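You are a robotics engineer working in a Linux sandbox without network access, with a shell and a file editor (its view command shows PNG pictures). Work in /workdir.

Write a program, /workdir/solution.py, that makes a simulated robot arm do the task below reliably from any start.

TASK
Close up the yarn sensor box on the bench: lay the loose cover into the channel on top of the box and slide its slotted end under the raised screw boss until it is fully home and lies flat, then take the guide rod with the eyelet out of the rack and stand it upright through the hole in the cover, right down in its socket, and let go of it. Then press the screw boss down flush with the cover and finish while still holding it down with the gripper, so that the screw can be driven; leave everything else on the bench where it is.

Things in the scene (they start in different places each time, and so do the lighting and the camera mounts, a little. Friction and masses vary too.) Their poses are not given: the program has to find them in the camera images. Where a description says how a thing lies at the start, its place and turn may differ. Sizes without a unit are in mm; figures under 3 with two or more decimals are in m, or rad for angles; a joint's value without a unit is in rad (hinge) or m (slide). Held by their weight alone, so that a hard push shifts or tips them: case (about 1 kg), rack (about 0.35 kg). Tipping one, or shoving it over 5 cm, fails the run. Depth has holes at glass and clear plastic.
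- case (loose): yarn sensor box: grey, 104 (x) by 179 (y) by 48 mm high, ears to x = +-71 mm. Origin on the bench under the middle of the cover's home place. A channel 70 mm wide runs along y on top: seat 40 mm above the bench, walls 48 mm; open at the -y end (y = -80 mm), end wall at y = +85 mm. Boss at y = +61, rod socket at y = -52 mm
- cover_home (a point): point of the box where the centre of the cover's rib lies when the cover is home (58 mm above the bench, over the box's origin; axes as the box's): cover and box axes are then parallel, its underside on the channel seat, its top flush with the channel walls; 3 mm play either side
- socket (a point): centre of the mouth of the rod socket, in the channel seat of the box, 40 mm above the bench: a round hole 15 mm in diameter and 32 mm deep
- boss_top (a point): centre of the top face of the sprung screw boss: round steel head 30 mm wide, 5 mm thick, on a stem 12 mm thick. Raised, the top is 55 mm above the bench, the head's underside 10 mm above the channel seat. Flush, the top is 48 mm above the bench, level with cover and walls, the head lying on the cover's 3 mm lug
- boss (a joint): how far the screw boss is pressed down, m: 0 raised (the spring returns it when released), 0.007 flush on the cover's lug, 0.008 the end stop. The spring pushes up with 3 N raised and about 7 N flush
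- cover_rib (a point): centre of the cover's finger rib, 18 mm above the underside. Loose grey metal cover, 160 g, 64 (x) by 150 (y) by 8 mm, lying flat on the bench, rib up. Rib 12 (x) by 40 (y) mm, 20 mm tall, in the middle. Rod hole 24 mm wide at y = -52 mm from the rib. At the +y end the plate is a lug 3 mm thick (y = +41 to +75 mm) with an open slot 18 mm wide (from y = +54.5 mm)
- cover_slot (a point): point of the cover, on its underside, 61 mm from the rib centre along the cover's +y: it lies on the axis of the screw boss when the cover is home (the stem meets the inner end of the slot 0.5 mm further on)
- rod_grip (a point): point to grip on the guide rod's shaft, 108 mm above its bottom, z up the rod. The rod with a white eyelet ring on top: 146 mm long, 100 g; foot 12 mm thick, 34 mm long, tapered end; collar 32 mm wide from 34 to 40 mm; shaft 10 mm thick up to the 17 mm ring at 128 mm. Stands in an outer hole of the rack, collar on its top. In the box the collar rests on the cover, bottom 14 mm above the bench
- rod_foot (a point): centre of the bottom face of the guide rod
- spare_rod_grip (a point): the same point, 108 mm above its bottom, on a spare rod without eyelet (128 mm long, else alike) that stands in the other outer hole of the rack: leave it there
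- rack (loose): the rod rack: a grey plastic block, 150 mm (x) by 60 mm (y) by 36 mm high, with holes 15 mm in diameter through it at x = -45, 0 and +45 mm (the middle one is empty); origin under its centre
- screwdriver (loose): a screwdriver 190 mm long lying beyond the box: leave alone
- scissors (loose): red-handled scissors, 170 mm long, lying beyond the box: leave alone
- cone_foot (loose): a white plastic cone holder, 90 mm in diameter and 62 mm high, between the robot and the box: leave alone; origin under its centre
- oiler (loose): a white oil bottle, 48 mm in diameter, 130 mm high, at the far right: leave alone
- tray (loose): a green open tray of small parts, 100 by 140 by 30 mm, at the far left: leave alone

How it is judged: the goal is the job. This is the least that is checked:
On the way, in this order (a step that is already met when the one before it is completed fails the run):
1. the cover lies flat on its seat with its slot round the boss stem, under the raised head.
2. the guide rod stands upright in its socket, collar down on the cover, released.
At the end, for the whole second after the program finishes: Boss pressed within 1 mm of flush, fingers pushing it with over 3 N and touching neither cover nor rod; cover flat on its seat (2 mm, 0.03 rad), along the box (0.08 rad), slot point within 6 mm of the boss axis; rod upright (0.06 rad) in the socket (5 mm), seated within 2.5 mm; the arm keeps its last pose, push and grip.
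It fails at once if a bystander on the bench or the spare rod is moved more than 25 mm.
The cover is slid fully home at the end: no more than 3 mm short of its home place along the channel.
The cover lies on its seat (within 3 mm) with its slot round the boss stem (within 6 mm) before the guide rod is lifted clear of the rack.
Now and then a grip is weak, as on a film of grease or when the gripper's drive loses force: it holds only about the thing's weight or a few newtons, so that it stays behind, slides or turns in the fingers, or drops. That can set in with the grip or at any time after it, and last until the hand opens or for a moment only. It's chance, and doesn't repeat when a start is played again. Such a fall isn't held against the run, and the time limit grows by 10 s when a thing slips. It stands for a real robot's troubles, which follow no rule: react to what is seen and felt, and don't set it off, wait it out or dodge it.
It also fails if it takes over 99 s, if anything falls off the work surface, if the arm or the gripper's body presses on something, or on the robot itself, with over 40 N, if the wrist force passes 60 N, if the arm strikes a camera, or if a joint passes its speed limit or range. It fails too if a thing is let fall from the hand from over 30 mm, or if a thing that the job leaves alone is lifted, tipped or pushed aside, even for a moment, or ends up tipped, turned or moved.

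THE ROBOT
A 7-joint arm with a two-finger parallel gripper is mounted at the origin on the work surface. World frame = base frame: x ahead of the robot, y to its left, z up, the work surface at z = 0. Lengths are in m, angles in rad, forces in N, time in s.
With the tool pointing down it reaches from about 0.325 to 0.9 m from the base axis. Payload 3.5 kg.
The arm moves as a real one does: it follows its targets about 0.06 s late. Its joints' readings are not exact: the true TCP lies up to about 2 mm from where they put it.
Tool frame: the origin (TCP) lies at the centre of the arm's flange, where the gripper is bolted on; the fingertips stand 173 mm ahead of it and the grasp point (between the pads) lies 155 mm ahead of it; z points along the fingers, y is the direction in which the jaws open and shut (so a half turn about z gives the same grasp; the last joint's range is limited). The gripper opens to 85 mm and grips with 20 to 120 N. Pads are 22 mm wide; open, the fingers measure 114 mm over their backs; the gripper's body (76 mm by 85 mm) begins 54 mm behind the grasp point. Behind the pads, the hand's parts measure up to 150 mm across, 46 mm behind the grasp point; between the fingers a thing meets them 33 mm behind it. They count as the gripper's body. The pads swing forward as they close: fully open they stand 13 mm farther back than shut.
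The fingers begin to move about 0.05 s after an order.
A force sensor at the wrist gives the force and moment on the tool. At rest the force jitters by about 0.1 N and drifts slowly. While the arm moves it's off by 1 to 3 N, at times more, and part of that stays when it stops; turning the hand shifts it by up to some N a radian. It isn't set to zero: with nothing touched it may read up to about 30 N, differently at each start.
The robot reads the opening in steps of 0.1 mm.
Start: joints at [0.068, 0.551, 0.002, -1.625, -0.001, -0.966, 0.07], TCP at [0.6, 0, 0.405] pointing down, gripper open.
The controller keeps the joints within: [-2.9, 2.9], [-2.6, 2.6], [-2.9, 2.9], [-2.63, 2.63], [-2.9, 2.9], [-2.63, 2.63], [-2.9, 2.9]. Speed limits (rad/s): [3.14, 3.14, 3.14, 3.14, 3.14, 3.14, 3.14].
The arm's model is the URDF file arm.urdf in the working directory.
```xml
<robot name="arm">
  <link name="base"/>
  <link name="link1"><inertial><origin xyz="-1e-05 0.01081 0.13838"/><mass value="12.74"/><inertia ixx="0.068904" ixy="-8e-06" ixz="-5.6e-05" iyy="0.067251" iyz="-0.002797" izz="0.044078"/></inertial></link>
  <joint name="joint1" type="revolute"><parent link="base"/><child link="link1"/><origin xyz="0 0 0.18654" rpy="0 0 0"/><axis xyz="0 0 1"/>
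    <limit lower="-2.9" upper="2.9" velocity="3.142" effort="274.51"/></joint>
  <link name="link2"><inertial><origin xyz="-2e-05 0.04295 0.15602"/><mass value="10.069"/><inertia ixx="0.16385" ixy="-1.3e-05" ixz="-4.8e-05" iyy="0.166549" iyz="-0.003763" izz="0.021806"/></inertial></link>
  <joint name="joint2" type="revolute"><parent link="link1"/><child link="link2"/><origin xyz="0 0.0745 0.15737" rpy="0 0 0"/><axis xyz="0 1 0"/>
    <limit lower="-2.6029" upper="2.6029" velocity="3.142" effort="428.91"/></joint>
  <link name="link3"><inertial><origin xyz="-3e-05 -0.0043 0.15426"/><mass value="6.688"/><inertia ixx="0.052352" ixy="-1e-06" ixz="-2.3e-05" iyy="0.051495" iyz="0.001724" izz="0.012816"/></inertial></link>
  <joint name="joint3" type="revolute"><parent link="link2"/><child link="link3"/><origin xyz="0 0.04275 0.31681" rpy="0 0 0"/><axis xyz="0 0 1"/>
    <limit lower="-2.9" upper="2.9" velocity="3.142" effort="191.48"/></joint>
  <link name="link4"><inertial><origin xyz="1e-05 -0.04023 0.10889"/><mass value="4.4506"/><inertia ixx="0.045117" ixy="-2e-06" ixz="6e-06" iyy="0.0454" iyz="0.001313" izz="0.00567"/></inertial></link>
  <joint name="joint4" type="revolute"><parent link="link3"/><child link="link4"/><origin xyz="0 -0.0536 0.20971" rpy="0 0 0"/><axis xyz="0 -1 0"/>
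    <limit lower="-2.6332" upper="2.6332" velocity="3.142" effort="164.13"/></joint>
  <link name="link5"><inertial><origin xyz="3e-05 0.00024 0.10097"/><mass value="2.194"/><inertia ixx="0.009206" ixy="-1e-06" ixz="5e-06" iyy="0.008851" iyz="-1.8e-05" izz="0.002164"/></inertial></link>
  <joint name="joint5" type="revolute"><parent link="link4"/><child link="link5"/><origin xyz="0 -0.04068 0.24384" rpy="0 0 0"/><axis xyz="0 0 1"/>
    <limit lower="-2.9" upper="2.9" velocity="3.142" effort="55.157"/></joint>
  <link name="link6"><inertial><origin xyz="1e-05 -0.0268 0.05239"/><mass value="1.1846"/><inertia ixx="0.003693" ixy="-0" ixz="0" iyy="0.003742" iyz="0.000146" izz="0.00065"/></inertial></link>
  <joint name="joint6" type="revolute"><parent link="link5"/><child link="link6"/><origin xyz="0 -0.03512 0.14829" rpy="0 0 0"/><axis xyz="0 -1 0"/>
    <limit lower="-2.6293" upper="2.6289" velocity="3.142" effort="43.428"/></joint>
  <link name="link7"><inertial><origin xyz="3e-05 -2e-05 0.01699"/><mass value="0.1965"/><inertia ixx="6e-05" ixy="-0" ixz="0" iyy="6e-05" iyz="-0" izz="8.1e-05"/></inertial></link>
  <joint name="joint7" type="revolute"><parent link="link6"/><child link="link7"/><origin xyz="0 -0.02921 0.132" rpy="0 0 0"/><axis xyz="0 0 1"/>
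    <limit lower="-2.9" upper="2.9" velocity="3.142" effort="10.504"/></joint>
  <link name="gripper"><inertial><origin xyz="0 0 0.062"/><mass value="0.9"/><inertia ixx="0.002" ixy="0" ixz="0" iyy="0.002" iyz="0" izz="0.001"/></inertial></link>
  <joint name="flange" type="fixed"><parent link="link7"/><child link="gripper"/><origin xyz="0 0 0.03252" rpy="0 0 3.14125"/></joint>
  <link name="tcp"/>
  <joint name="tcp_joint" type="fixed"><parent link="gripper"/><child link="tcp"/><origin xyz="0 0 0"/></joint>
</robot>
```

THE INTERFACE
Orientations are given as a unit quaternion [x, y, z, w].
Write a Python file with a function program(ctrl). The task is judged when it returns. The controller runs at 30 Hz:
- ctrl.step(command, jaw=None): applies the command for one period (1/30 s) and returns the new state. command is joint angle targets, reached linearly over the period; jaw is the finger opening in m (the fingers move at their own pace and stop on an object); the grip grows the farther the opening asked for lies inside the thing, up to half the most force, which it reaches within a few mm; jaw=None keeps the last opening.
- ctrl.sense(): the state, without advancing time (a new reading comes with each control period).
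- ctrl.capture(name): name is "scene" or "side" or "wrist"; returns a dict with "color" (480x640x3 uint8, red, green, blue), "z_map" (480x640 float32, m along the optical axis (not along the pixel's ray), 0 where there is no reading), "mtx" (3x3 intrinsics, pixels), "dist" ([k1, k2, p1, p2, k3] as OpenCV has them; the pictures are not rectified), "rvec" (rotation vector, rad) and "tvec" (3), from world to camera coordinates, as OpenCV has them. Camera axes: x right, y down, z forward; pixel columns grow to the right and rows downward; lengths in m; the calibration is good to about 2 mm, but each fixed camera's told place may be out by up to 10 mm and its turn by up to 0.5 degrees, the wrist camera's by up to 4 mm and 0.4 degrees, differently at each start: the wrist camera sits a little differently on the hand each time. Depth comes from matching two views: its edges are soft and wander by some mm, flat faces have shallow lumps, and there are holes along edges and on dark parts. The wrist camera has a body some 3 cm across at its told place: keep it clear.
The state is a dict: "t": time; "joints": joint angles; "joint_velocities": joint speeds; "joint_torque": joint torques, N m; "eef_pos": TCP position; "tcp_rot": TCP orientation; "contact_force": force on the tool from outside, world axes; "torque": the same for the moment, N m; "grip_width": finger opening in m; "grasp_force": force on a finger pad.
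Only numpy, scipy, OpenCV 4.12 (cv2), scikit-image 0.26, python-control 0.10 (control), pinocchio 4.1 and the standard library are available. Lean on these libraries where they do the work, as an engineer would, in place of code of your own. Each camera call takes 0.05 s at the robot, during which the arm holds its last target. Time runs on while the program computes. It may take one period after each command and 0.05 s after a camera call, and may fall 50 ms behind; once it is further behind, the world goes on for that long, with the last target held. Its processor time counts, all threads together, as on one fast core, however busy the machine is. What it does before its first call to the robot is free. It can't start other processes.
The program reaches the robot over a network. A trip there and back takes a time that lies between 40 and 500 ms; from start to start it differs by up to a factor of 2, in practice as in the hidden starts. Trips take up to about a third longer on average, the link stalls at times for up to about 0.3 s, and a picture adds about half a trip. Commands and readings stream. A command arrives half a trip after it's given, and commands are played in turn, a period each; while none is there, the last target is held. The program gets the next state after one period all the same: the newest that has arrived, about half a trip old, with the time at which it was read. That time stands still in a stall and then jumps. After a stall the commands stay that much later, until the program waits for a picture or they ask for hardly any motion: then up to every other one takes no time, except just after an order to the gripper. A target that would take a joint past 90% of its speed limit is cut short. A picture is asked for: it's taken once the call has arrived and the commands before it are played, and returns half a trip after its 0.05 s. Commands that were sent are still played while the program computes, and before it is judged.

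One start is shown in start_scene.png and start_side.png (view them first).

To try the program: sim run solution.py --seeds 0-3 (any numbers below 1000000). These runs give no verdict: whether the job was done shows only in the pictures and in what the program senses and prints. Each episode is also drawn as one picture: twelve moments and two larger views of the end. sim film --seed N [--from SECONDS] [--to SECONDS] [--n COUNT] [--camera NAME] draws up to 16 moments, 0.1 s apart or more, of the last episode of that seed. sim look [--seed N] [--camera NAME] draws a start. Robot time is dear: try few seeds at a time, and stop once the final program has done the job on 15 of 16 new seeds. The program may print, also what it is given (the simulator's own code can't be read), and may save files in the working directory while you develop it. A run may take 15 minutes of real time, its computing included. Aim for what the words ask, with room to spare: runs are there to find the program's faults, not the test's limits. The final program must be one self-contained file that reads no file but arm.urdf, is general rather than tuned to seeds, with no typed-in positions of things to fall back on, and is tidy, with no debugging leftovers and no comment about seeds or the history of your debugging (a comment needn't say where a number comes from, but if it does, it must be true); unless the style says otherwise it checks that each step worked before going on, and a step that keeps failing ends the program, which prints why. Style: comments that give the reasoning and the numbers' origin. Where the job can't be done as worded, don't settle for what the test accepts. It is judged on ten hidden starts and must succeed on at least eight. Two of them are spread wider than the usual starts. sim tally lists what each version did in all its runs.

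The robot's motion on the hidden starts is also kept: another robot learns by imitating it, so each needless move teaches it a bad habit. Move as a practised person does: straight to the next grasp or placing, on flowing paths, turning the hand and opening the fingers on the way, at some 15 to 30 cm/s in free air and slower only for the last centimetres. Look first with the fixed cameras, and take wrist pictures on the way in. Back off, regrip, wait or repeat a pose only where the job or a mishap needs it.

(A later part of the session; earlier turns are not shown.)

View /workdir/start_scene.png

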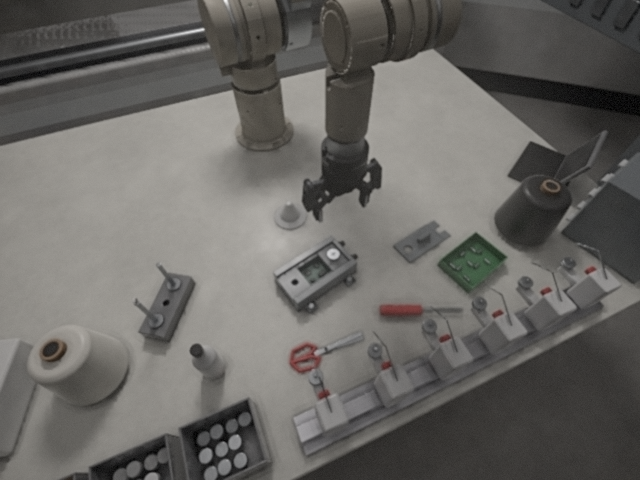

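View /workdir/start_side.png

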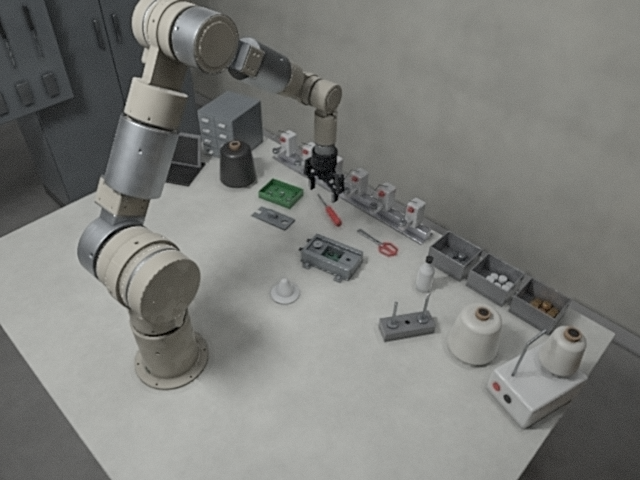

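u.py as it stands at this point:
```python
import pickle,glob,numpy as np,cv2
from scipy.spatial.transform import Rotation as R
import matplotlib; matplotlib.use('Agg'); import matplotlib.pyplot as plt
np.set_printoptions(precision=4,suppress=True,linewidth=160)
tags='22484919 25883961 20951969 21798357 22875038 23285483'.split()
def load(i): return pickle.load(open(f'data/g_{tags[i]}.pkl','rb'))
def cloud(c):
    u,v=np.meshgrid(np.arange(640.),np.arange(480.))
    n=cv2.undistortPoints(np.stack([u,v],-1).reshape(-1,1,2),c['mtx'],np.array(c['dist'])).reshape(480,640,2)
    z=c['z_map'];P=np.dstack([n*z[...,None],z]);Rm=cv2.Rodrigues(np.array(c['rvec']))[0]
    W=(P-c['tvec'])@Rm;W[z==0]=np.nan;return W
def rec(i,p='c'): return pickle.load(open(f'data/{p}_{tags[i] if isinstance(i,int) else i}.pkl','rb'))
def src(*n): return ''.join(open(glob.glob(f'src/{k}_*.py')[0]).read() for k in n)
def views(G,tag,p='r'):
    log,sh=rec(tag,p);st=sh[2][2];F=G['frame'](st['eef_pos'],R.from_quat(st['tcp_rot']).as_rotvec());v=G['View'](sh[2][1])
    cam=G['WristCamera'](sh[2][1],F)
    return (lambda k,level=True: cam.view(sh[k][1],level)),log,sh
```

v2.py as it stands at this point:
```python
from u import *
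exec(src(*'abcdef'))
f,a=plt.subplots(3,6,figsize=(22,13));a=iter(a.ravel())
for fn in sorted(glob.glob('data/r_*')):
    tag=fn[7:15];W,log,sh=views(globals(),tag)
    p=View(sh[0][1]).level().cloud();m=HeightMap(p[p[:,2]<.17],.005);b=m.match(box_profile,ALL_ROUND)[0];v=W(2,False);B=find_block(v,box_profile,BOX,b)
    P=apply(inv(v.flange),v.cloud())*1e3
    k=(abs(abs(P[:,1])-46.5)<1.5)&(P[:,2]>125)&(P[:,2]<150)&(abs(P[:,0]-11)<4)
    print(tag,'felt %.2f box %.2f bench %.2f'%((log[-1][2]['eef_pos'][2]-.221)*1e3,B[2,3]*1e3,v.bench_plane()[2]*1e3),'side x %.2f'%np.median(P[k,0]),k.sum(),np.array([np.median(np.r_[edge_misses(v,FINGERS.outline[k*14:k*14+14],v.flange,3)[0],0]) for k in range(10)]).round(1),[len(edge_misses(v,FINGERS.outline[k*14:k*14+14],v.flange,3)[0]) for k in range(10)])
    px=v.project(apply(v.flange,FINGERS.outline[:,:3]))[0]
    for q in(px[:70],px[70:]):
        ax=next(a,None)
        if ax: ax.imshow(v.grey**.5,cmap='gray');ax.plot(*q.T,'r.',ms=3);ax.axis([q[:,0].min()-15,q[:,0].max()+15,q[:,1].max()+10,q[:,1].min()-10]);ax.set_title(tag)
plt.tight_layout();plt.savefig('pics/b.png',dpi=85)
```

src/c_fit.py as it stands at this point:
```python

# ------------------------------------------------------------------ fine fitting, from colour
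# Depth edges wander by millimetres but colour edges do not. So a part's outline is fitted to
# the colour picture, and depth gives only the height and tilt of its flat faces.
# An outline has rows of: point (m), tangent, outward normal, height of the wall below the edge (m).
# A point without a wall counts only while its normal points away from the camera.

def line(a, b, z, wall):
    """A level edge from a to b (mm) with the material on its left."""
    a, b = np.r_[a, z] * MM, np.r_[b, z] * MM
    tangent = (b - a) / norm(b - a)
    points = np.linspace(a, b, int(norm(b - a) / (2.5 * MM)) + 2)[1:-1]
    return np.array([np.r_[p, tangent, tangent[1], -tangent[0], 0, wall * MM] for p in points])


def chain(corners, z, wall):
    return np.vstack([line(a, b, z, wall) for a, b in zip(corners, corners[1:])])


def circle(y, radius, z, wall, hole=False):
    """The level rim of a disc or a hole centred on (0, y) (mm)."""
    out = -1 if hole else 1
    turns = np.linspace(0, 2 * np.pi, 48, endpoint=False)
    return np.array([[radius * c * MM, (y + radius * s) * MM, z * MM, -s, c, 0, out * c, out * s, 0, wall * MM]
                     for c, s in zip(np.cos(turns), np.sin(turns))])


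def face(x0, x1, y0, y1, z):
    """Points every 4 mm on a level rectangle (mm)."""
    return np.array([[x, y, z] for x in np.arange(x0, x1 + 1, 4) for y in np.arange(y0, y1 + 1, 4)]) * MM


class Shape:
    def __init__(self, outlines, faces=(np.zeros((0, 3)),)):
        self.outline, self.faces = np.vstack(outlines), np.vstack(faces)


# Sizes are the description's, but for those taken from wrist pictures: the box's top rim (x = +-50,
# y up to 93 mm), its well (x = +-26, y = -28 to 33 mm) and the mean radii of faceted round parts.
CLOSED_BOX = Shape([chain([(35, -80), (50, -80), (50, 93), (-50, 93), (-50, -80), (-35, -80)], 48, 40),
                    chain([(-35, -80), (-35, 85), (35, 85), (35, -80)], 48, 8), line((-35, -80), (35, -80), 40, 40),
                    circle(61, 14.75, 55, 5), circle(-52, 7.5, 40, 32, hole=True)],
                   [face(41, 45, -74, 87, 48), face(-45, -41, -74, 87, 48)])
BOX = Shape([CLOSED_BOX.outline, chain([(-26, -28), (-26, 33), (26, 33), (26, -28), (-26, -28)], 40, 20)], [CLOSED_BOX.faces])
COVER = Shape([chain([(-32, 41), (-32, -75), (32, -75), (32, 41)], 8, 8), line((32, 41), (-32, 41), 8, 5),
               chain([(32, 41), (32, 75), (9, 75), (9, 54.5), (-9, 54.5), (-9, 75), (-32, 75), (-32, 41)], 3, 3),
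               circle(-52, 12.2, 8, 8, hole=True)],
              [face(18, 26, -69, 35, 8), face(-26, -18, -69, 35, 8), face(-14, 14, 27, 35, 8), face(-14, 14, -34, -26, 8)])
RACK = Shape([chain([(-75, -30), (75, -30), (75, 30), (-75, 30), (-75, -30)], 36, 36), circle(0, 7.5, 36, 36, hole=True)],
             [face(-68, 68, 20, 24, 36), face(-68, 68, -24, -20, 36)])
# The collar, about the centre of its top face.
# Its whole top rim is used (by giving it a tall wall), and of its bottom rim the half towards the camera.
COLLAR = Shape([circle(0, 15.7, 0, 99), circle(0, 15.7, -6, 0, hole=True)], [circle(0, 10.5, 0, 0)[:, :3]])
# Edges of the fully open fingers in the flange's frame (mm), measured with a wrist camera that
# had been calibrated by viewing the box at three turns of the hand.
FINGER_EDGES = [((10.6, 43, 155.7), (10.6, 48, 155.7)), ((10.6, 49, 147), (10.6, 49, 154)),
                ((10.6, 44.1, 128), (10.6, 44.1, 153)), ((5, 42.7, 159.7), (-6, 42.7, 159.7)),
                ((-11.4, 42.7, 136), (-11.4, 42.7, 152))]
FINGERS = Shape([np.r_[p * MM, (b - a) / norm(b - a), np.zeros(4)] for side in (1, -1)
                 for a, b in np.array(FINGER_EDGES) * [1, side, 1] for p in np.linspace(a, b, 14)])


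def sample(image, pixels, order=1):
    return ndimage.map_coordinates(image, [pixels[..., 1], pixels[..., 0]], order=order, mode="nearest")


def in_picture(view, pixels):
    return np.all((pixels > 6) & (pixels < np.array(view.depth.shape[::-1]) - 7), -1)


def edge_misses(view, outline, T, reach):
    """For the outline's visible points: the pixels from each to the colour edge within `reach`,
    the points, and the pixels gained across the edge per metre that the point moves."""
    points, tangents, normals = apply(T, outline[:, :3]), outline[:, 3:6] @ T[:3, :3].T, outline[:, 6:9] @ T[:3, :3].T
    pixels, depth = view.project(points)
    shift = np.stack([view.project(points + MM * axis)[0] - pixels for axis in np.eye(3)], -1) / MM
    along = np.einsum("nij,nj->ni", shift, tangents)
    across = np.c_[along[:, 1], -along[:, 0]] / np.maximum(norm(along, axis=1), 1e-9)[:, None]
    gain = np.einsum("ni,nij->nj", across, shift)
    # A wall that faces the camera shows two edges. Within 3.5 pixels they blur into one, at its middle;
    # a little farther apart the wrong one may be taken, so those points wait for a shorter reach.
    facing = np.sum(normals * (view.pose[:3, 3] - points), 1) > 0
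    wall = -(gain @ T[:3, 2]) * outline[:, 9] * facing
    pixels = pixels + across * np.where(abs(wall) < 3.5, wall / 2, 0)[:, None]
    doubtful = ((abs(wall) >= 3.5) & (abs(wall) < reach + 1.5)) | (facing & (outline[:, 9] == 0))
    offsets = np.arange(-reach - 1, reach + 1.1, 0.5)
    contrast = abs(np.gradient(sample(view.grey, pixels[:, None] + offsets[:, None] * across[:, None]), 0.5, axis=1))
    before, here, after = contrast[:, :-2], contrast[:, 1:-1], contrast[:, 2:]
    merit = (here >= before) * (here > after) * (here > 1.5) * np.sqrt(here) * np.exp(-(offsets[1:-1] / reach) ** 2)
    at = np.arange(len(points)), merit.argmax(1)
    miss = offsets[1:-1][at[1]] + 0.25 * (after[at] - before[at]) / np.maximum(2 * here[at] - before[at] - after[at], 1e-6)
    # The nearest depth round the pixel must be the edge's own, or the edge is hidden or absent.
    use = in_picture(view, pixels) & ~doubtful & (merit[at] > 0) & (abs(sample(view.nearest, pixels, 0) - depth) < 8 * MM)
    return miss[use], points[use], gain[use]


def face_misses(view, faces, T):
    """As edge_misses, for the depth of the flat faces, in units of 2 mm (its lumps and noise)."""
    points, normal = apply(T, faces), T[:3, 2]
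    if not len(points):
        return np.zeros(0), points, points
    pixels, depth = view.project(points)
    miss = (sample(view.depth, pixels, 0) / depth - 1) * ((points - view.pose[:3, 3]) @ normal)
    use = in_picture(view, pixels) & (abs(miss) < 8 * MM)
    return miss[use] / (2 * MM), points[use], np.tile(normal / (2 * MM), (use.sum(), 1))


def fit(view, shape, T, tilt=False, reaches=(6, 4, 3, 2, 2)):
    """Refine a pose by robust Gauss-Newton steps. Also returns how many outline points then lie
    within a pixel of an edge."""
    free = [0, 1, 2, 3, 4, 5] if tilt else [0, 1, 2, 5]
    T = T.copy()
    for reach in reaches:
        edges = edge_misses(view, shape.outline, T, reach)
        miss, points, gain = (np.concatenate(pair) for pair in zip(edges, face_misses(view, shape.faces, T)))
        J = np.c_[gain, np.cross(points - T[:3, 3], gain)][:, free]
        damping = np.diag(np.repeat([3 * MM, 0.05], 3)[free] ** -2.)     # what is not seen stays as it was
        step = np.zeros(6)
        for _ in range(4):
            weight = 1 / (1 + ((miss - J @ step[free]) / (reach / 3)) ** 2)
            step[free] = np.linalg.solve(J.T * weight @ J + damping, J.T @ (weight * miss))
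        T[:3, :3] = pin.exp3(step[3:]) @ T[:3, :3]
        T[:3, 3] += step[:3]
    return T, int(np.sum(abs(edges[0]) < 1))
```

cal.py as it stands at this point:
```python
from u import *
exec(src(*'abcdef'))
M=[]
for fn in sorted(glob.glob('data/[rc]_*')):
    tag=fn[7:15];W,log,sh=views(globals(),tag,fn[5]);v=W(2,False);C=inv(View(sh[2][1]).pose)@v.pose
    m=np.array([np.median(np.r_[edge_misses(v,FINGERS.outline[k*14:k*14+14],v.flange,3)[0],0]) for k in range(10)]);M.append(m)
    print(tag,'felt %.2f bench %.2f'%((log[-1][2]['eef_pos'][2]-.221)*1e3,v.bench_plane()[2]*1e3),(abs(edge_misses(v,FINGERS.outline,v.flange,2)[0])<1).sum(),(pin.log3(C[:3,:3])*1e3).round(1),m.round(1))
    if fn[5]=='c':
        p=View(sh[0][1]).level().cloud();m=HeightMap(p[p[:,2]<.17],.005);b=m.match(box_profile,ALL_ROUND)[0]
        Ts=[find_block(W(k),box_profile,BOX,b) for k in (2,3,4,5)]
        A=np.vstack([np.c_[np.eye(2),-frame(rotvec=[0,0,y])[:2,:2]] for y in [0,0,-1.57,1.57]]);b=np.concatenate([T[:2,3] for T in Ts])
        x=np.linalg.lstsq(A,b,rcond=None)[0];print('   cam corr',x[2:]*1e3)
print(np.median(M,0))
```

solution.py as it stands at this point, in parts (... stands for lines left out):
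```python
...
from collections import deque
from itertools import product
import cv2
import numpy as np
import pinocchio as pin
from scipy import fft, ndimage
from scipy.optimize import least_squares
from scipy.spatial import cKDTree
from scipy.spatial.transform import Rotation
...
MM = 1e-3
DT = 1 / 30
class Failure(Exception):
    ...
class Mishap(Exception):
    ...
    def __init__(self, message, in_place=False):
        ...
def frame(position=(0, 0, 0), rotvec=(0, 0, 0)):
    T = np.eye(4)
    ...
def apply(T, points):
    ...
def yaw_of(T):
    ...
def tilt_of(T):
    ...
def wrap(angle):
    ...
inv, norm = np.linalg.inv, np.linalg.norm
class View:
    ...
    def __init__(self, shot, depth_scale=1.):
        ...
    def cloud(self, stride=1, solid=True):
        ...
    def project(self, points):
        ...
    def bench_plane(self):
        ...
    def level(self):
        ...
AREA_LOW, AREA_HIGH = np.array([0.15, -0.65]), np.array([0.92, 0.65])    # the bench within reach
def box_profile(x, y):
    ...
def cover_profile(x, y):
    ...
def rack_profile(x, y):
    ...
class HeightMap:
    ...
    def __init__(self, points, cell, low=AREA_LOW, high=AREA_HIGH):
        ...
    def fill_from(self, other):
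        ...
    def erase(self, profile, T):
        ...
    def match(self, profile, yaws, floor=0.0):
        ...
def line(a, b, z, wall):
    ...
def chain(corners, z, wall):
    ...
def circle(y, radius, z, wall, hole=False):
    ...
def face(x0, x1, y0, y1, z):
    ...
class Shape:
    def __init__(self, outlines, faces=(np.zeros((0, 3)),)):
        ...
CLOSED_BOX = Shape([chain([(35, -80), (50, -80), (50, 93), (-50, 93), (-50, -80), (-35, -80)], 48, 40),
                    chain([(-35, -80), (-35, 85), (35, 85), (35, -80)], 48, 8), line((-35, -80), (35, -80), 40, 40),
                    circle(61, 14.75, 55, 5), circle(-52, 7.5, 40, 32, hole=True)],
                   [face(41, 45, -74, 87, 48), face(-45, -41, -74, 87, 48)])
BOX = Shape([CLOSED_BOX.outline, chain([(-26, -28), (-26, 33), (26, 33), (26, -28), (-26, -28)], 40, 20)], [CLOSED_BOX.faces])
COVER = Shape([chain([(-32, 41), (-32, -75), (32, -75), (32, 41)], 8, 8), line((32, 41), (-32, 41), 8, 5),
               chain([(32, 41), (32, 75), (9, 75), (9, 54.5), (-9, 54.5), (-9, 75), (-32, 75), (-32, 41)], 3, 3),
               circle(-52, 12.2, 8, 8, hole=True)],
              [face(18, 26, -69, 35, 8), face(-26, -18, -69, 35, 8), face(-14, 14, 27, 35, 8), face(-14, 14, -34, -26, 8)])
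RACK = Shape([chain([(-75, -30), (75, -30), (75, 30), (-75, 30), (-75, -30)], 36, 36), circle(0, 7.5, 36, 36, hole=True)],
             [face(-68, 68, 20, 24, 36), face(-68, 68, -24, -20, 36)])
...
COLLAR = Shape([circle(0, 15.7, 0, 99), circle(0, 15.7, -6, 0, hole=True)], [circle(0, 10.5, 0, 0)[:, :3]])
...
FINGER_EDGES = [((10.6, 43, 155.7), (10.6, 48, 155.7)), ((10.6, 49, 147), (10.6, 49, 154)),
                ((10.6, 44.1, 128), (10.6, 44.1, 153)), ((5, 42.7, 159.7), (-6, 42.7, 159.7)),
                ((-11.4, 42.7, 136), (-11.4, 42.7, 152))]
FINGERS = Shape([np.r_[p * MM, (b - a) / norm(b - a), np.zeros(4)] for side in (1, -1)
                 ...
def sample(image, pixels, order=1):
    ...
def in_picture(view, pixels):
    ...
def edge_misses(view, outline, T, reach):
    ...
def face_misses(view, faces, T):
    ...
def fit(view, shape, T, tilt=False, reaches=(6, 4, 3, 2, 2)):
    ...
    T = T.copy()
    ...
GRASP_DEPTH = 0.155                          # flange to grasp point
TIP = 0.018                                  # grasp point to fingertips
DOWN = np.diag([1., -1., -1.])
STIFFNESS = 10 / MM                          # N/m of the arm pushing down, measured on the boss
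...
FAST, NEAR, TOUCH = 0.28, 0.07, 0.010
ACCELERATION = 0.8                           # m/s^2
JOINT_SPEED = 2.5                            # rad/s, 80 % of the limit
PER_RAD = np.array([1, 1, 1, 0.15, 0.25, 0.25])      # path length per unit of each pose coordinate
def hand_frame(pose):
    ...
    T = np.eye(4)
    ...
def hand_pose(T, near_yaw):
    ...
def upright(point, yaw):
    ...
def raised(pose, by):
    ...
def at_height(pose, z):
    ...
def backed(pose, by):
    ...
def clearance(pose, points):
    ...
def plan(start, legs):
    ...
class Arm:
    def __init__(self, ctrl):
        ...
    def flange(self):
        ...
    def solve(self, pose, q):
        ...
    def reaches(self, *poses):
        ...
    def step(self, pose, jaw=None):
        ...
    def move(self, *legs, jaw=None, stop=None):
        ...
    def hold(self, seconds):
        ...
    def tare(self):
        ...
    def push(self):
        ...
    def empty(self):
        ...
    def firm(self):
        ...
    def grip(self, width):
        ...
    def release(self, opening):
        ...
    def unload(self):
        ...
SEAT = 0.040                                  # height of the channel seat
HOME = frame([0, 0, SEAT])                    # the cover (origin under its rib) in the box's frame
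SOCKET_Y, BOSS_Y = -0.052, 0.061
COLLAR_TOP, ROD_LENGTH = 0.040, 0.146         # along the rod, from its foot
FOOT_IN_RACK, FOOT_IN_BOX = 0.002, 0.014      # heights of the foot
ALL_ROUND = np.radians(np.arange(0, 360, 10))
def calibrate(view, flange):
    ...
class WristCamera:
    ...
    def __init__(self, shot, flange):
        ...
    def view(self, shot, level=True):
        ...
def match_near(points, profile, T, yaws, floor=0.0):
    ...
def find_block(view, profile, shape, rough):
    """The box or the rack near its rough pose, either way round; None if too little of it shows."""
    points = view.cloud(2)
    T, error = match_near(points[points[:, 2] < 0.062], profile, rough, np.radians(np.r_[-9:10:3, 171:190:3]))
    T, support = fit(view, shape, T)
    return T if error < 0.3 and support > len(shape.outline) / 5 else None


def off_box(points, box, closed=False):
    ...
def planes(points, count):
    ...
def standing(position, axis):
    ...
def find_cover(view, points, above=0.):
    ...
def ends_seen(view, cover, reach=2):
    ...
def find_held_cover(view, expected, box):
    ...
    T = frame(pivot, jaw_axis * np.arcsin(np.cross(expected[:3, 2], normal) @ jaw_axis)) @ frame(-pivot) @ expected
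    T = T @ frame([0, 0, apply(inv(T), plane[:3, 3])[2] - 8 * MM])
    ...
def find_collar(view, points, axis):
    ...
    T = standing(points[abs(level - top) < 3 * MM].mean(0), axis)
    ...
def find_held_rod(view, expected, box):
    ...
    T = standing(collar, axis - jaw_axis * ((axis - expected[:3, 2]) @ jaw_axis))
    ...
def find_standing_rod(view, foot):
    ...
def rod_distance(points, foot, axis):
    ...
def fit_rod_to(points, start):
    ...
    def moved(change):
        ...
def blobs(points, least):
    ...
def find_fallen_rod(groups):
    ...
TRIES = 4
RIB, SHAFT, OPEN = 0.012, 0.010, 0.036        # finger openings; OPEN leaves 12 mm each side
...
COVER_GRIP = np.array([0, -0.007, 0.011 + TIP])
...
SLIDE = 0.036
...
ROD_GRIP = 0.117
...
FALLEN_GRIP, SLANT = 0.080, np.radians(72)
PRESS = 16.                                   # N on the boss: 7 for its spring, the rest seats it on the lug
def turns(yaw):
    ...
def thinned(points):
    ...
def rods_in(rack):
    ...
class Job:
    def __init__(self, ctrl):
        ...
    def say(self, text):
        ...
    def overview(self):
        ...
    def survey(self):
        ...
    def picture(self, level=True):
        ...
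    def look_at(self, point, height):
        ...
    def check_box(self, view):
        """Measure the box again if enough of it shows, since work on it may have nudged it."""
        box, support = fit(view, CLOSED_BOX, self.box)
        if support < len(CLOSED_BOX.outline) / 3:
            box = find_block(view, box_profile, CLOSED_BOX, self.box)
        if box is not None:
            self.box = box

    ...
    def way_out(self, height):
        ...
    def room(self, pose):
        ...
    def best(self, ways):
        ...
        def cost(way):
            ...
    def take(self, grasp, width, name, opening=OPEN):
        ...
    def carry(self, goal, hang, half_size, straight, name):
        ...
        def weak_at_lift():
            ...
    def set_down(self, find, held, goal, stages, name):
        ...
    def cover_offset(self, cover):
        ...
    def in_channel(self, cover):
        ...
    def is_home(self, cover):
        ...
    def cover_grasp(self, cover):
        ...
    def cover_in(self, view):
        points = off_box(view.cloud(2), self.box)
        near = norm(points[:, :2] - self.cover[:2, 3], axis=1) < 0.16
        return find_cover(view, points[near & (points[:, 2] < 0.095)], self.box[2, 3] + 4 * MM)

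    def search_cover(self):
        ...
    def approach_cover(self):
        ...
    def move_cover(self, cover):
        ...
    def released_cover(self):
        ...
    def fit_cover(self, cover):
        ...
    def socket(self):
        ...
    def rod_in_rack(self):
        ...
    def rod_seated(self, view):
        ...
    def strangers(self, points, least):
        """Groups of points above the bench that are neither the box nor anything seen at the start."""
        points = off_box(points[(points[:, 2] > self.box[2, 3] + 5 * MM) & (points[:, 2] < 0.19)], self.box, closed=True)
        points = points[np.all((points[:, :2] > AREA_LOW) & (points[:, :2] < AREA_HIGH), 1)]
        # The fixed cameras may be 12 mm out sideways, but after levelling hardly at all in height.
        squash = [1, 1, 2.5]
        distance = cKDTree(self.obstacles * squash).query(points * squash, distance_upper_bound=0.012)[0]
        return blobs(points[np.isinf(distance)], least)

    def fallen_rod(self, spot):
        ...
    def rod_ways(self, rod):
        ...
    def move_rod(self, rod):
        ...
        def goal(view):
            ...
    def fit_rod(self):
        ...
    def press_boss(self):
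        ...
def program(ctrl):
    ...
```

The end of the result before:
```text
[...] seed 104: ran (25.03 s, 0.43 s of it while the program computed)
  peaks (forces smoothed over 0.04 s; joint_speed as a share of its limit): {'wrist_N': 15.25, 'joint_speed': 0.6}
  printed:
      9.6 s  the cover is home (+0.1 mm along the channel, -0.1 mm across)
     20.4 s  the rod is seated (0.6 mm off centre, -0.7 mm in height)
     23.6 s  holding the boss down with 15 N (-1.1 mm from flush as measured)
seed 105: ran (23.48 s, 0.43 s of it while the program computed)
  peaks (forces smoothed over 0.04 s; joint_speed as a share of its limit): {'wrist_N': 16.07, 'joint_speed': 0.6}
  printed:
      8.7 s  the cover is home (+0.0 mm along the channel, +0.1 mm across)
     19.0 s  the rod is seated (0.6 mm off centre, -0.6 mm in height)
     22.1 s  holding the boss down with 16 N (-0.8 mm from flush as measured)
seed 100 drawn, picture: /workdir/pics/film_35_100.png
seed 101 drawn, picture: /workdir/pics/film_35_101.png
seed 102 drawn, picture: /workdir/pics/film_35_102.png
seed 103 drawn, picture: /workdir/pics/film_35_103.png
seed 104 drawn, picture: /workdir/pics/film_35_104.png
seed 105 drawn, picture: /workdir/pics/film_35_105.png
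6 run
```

```bash
cd /workdir; sim run dev.py --seeds 101; cat > v2.py <<'E'
from u import *
import os
exec(src(*'abcdef'))
f,a=plt.subplots(1,2,figsize=(20,9));a=iter(a)
for fn in sorted(glob.glob('data/r_*'),key=os.path.getmtime)[::-1]:
    tag=fn[7:15];W,log,sh=views(globals(),tag)
    p=View(sh[0][1]).level().cloud();m=HeightMap(p[p[:,2]<.17],.005);b=m.match(box_profile,ALL_ROUND)[0];B=find_block(W(2),box_profile,BOX,b)
    v=W(len(sh)-2);B2,n=fit(v,CLOSED_BOX,B);fm=face_misses(v,BOX.faces,B2)[0]
    print(tag,'felt %.2f start z %.2f hover z %.2f bench %.2f face %.2f'%((log[-1][2]['eef_pos'][2]-.221)*1e3,B[2,3]*1e3,B2[2,3]*1e3,v.bench_plane()[2]*1e3,2*np.median(np.r_[fm,0])),n,len(CLOSED_BOX.outline),(inv(B)@B2)[:2,3]*1e3)
    ax=next(a,None)
    if ax: ax.imshow(v.color);mi,p,_=edge_misses(v,CLOSED_BOX.outline,B2,2);ax.scatter(*v.project(p)[0].T,c=abs(mi),s=6,vmin=0,vmax=1.5,cmap='jet');ax.axis([200,520,330,0])
plt.tight_layout();plt.savefig('pics/b.png',dpi=85)
E
python3 v2.py
```

View /workdir/pics/b.png

View /workdir/pics/film_35_101.png

```text
seed 101: ran (24.2 s, 0.57 s of it while the program computed)
  peaks (forces smoothed over 0.04 s; joint_speed as a share of its limit): {'wrist_N': 14.73, 'joint_speed': 0.39}
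  printed:
      9.9 s  the cover is home (-0.6 mm along the channel, +0.3 mm across)
     18.6 s  the rod is seated (0.6 mm off centre, -0.6 mm in height)
     22.8 s  holding the boss down with 15 N (-1.9 mm from flush as measured)
    tag 18291146
seed 101 drawn, picture: /workdir/pics/film_36_101.png
1 run
18291146 felt -0.72 start z 3.08 hover z 1.12 bench -0.00 face -0.69 222 474 [-2.0521 -0.6426]
26296984 felt -0.86 start z 0.16 hover z -0.28 bench -0.28 face 0.07 170 474 [0.6356 0.7458]
24595471 felt -0.51 start z 0.38 hover z 0.07 bench 0.10 face -0.12 202 474 [-0.257   0.7313]
19778670 felt -0.76 start z 0.61 hover z 0.41 bench -0.14 face -0.68 220 474 [0.4272 0.1107]
21753418 felt -0.81 start z 0.23 hover z 0.23 bench -0.57 face 0.00 0 474 [0. 0.]
19797753 felt -0.47 start z 0.07 hover z 0.16 bench 0.13 face 0.00 255 474 [-0.2294  4.0553]
19316490 felt -0.42 start z 0.16 hover z 0.30 bench 0.15 face -0.32 191 474 [-0.7592  0.5745]
26326526 felt -0.61 start z 0.66 hover z 0.57 bench 0.06 face -0.58 184 474 [-0.3797  0.2587]
24877164 felt -0.57 start z 0.33 hover z 0.60 bench 0.01 face -0.41 193 474 [0.006  0.2484]
24071703 felt -0.65 start z -0.08 hover z 0.33 bench -0.01 face -0.28 240 474 [-0.1394  0.4486]
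25034096 felt -0.61 start z 0.14 hover z 0.21 bench -0.05 face -0.12 249 474 [-0.4177 -0.4741]
22484919 felt -0.63 start z 0.15 hover z 0.15 bench -0.15 face 0.00 0 474 [ 0. -0.]
25883961 felt -0.58 start z 0.41 hover z 0.56 bench -0.21 face -0.65 213 474 [-0.5239 -0.6694]
```

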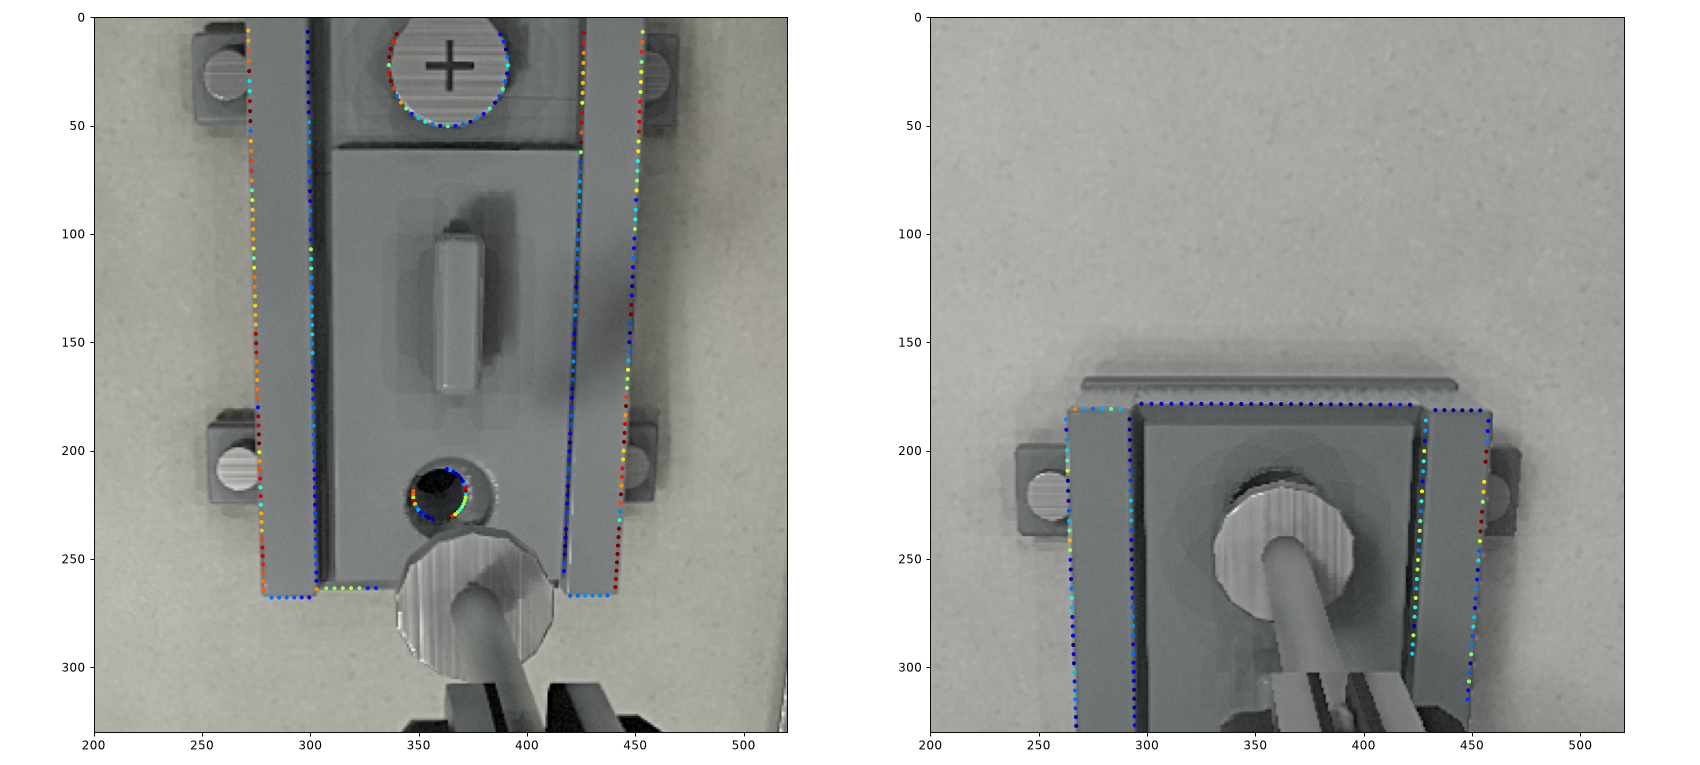

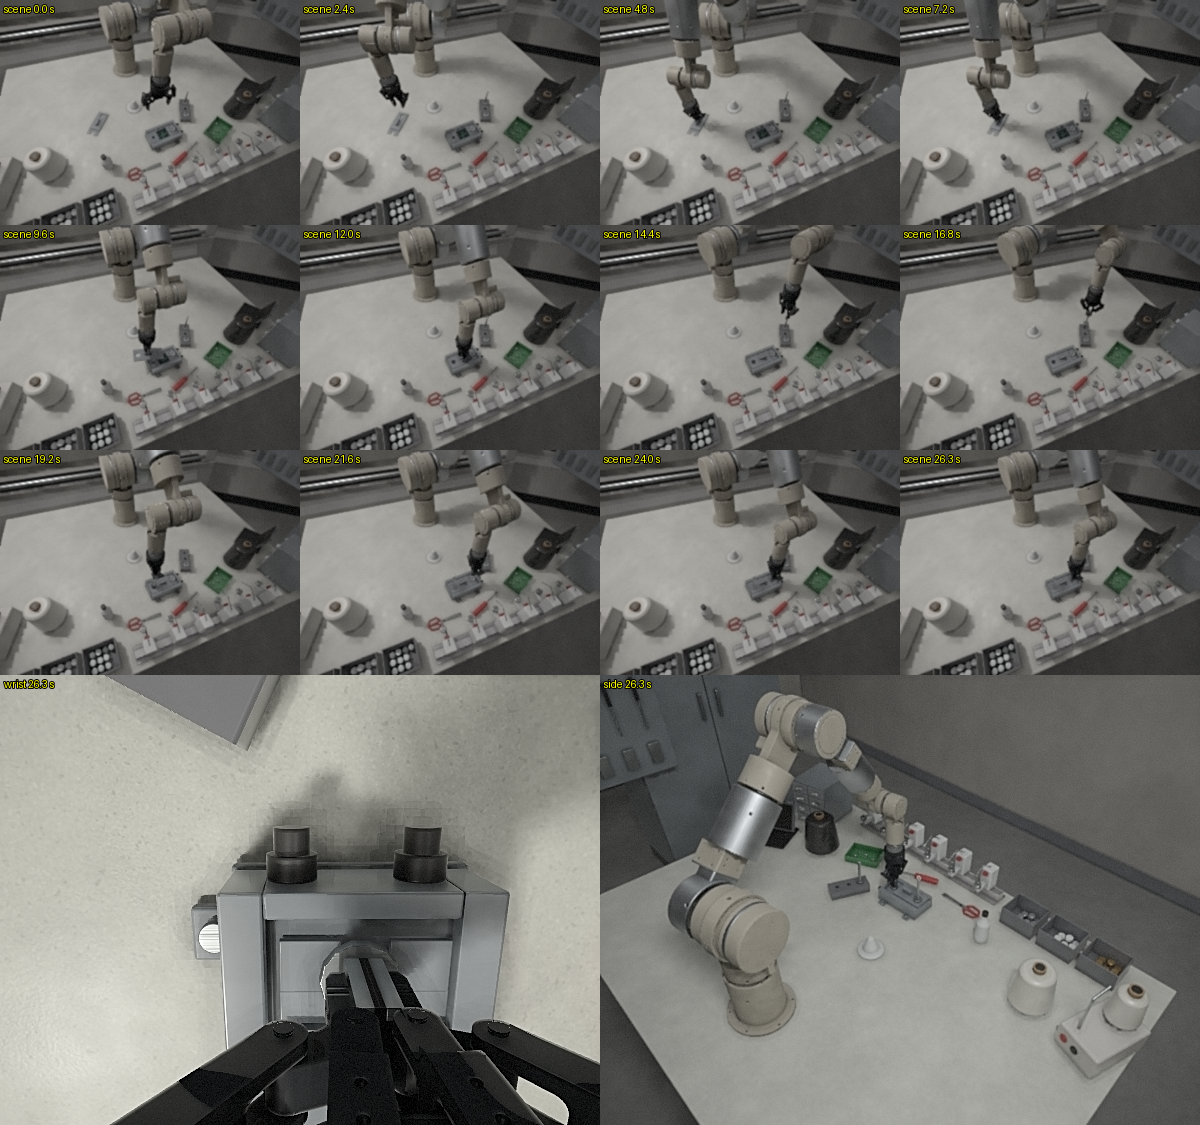

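```bash
cd /workdir; cat > v2.py <<'E'
from u import *
import os
exec(src(*'abcdef'))
f,a=plt.subplots(2,2,figsize=(20,13));a=iter(a.ravel())
for tag in ['18291146','19797753']:
    W,log,sh=views(globals(),tag);v=W(2)
    p=View(sh[0][1]).level().cloud();m=HeightMap(p[p[:,2]<.17],.005);b=m.match(box_profile,ALL_ROUND)[0];B=find_block(v,box_profile,BOX,b)
    p=v.cloud(2);T0,e=match_near(p[p[:,2]<.062],box_profile,b,np.radians(np.r_[-9:10:3]))
    B2,n=fit(W(len(sh)-2),CLOSED_BOX,B);B2[2,3]=0
    for T in (T0,B,fit(v,BOX,B2,reaches=(3,2,2))[0]): print((inv(B2)@T)[:3,3]*1e3,yaw_of(inv(B2)@T),(abs(edge_misses(v,BOX.outline,T,2)[0])<1).sum())
    for T in(B,B2):
        ax=next(a);ax.imshow(v.color);mi,p,_=edge_misses(v,BOX.outline,T,2);px=v.project(apply(T,BOX.outline[:,:3]))[0];ax.plot(*px.T,'w.',ms=1.5);ax.scatter(*v.project(p)[0].T,c=abs(mi),s=6,vmin=0,vmax=1.5,cmap='jet',zorder=5);ax.axis([px[:,0].min()-15,px[:,0].max()+15,px[:,1].max()+15,px[:,1].min()-15])
plt.tight_layout();plt.savefig('pics/b.png',dpi=85)
E
python3 v2.py
```

View /workdir/pics/b.png

```text
[2.6187 0.8507 0.    ] 0.00403655323695974 230
[2.0521 0.6427 3.0836] 7.169074932458507e-05 402
[ 0.9248 -0.1592  0.1318] -0.0004482595560480318 394
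[ 0.6875 -0.9858  0.    ] -0.016649499465169557 189
[ 0.2348 -4.055   0.071 ] 0.0013535725630380903 315
[0.2641 0.6113 0.1521] 0.001609134905197782 264
```

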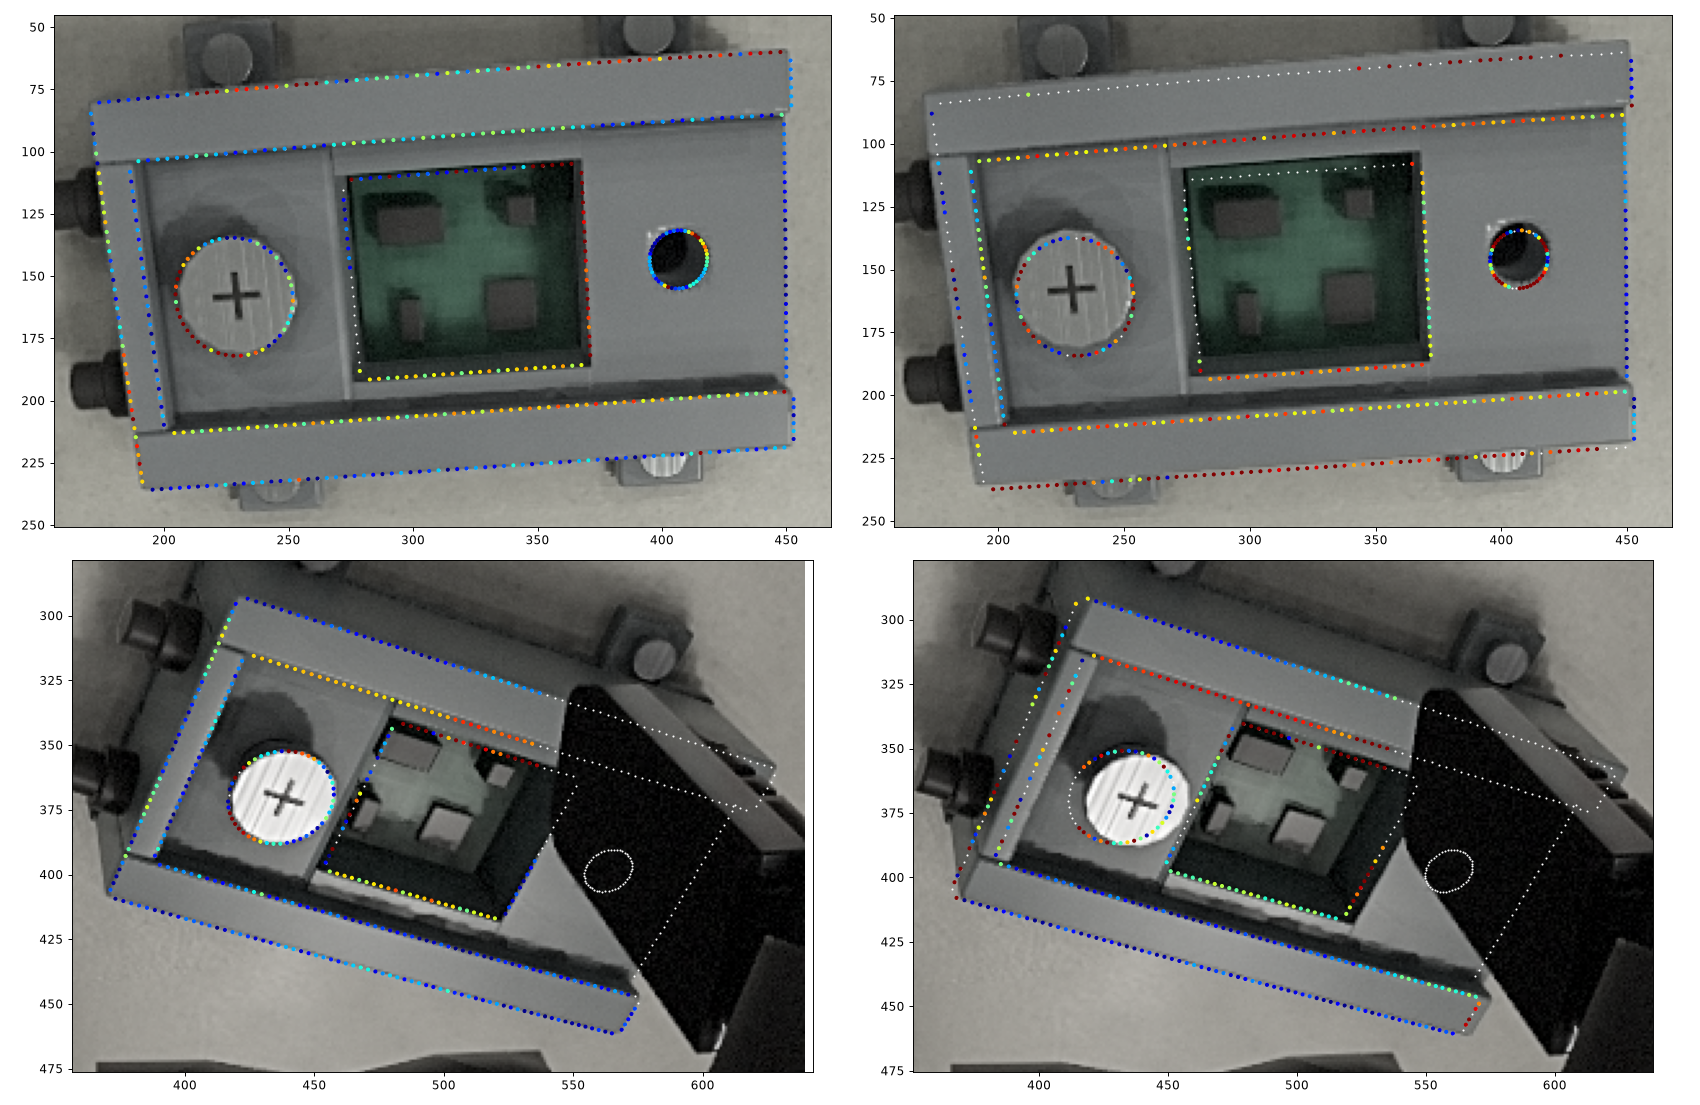

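```bash
cd /workdir; cat > v2.py <<'E'
from u import *
import os
exec(src(*'abcdef'))
def sc(v,S,T):
    E=Shape([S.outline]);T2,n=fit(v,E,T,reaches=(4,3,3,2,2,2,2,2));d=-2*np.median(face_misses(v,S.faces,T2)[0])
    return '%+.2f%%(%d)'%(d/(v.pose[2,3]-T2[2,3]-S.faces[0,2])/10,n)
for fn in sorted(glob.glob('data/r_*'),key=os.path.getmtime)[::-1]:
    tag=fn[7:15];W,log,sh=views(globals(),tag);v0=W(2)
    p=View(sh[0][1]).level().cloud();m=HeightMap(p[p[:,2]<.17],.005);b=m.match(box_profile,ALL_ROUND)[0];B=find_block(v0,box_profile,BOX,b);m.erase(box_profile,b);r=m.match(rack_profile,ALL_ROUND)[0]
    v=W(3);p=off_box(v.cloud(2),B);C=find_cover(v,p[(p[:,2]<.095)&(norm(p[:,:2]-v.flange[:2,3],axis=1)<.16)],.004)
    vr=min((W(k) for k in range(4,len(sh))),key=lambda v:norm(v.pose[:2,3]-r[:2,3]));Rk=find_block(vr,rack_profile,RACK,r)
    print(tag,'depth scale %+.2f%%'%(100*(v0.depth.sum()/sh[2][1]['z_map'].sum()-1)),'box',sc(v0,BOX,B),'cover',sc(v,COVER,C),'rack',sc(vr,RACK,Rk),v0.mtx[0,0])
E
python3 v2.py
```

```text
18291146 depth scale -0.12% box +1.46%(461) cover +0.35%(218) rack +0.26%(195) 499.4510043168019
26296984 depth scale -0.34% box +0.95%(388) cover +0.36%(200) rack -0.45%(192) 499.4510043168019
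24595471 depth scale -0.35% box +0.77%(377) cover -0.27%(196) rack -0.35%(183) 499.4510043168019
19778670 depth scale -0.07% box +1.03%(435) cover -0.36%(214) rack -0.50%(185) 499.4510043168019
21753418 depth scale +0.07% box +1.00%(396) cover -0.36%(210) rack -1.76%(165) 499.4510043168019
19797753 depth scale -0.32% box +0.52%(346) cover -0.58%(220) rack -0.38%(184) 499.4510043168019
19316490 depth scale -0.08% box +0.24%(406) cover -0.63%(197) rack -0.81%(185) 499.4510043168019
26326526 depth scale -0.64% box +0.77%(466) cover -0.40%(208) rack -0.32%(194) 499.4510043168019
24877164 depth scale -0.21% box +0.26%(415) cover -0.44%(213) rack -0.35%(194) 499.4510043168019
24071703 depth scale +0.01% box -0.02%(400) cover -0.73%(205) rack -0.55%(194) 499.4510043168019
25034096 depth scale -0.06% box +0.25%(444) cover -0.01%(201) rack -1.13%(154) 499.4510043168019
22484919 depth scale -0.33% box +0.23%(416) cover -0.29%(173) rack -0.42%(197) 499.4510043168019
25883961 depth scale -0.11% box +0.56%(436) cover -0.12%(226) rack -0.33%(193) 499.4510043168019
```

```bash
cd /workdir; python3 - <<'E'
import re
s=open('src/c_fit.py').read()
s=s.replace('''def fit(view, shape, T, tilt=False, reaches''','''# What a fit may change, of x, y, z and the turns about them. A part on the bench keeps its height:
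# left free, that would soak up the focal length's error (some 0.4 %) and shift the part by millimetres.
ON_BENCH, FLAT, ANYHOW = [0, 1, 5], [0, 1, 2, 5], [0, 1, 2, 3, 4, 5]


def fit(view, shape, T, free=FLAT, reaches''').replace("    free = [0, 1, 2, 3, 4, 5] if tilt else [0, 1, 2, 5]\n","")
open('src/c_fit.py','w').write(s)
for f in('e_find','f_job'):
    s=open(f'src/{f}.py').read().replace("tilt=True","ANYHOW").replace("fit(view, shape, T)","fit(view, shape, T, ON_BENCH)").replace("fit(view, CLOSED_BOX, self.box)","fit(view, CLOSED_BOX, self.box, ON_BENCH)")
    s=s.replace("self.box[2, 3] + ","")
    open(f'src/{f}.py','w').write(s)
E
cat > v2.py <<'E'
from u import *
import os
exec(src(*'abcdef'))
O=BOX.outline;key=[(round(o[2]*1e3),round(o[6]),round(o[7]),round(o[:2]@o[6:8]*1e3,1)) if max(abs(o[6:8]))>.9999 else (round(o[2]*1e3),'circle') for o in O]
res={k:[] for k in set(key) if key.count(k)>8}
for fn in sorted(glob.glob('data/[rc]_*'),key=os.path.getmtime)[::-1]:
    tag=fn[7:15];W,log,sh=views(globals(),tag,fn[5])
    p=View(sh[0][1]).level().cloud();m=HeightMap(p[p[:,2]<.17],.005);b=m.match(box_profile,ALL_ROUND)[0]
    for k in ([2] if fn[5]=='r' else [2,3,4,5]):
        v=W(k);B=find_block(v,box_profile,BOX,b)
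        for kk in res:
            o=O[[x==kk for x in key]];mi,p,g=edge_misses(v,o,B,2)
            if len(mi)>5:
                n=o[cKDTree(apply(B,o[:,:3])).query(p)[1],6:9]@B[:3,:3].T;res[kk].append(np.median(mi/np.sum(g*n,1))*1e3)
    if fn[5]=='r':
        B2,n=fit(W(len(sh)-2),CLOSED_BOX,B,ON_BENCH);B3,n3=fit(W(4),BOX,B,ON_BENCH,(4,3,2,2));print(tag,n,(inv(B)@B2)[:2,3]*1e3,'cover hover',n3,(inv(B)@B3)[:2,3]*1e3)
for k in sorted(res,key=str):print(k,'%.2f +- %.2f'%(np.median(res[k]),np.std(res[k])))
E
python3 v2.py
```

```text
18291146 200 [-1.9281 -0.0651] cover hover 71 [-1.7693  0.378 ]
26296984 169 [0.615  0.6968] cover hover 70 [-0.0162  1.0145]
24595471 202 [-0.1042  0.6868] cover hover 340 [-0.2094  0.6231]
19778670 221 [0.4255 0.1309] cover hover 209 [-0.1628  0.1888]
21753418 0 [0. 0.] cover hover 88 [-0.158   0.4575]
19797753 253 [-0.2023  4.0786] cover hover 195 [-0.7295 -0.7808]
19316490 185 [-0.6719  0.6394] cover hover 56 [-0.7076  0.8053]
26326526 169 [-0.1238  0.5488] cover hover 59 [0.1208 0.7781]
24877164 179 [0.1527 0.3397] cover hover 96 [-0.6551  0.1649]
24071703 235 [-0.1658  0.4097] cover hover 98 [-0.9198  0.5887]
25034096 247 [-0.3708 -0.4333] cover hover 101 [-0.4959 -0.1921]
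22484919 0 [0. 0.] cover hover 56 [0.1117 0.1346]
25883961 202 [-0.3271 -0.8773] cover hover 97 [-0.4447 -0.6659]
(40, 'circle') -0.28 +- 0.11
(40, -1, 0, np.float64(-26.0)) -0.90 +- 0.30
(40, 0, -1, np.float64(-33.0)) 0.43 +- 0.57
(40, 0, -1, np.float64(80.0)) 0.07 +- 0.22
(40, 0, 1, np.float64(-28.0)) -0.08 +- 0.30
(40, 1, 0, np.float64(-26.0)) -0.89 +- 0.16
(48, -1, 0, np.float64(-35.0)) -0.28 +- 0.21
(48, -1, 0, np.float64(50.0)) 0.27 +- 0.23
(48, 0, -1, np.float64(-85.0)) 0.10 +- 0.40
(48, 0, -1, np.float64(80.0)) -0.27 +- 0.26
(48, 0, 1, np.float64(93.0)) 0.68 +- 0.34
(48, 1, 0, np.float64(-35.0)) -0.07 +- 0.34
(48, 1, 0, np.float64(50.0)) 0.05 +- 0.30
(55, 'circle') -0.43 +- 0.23
```

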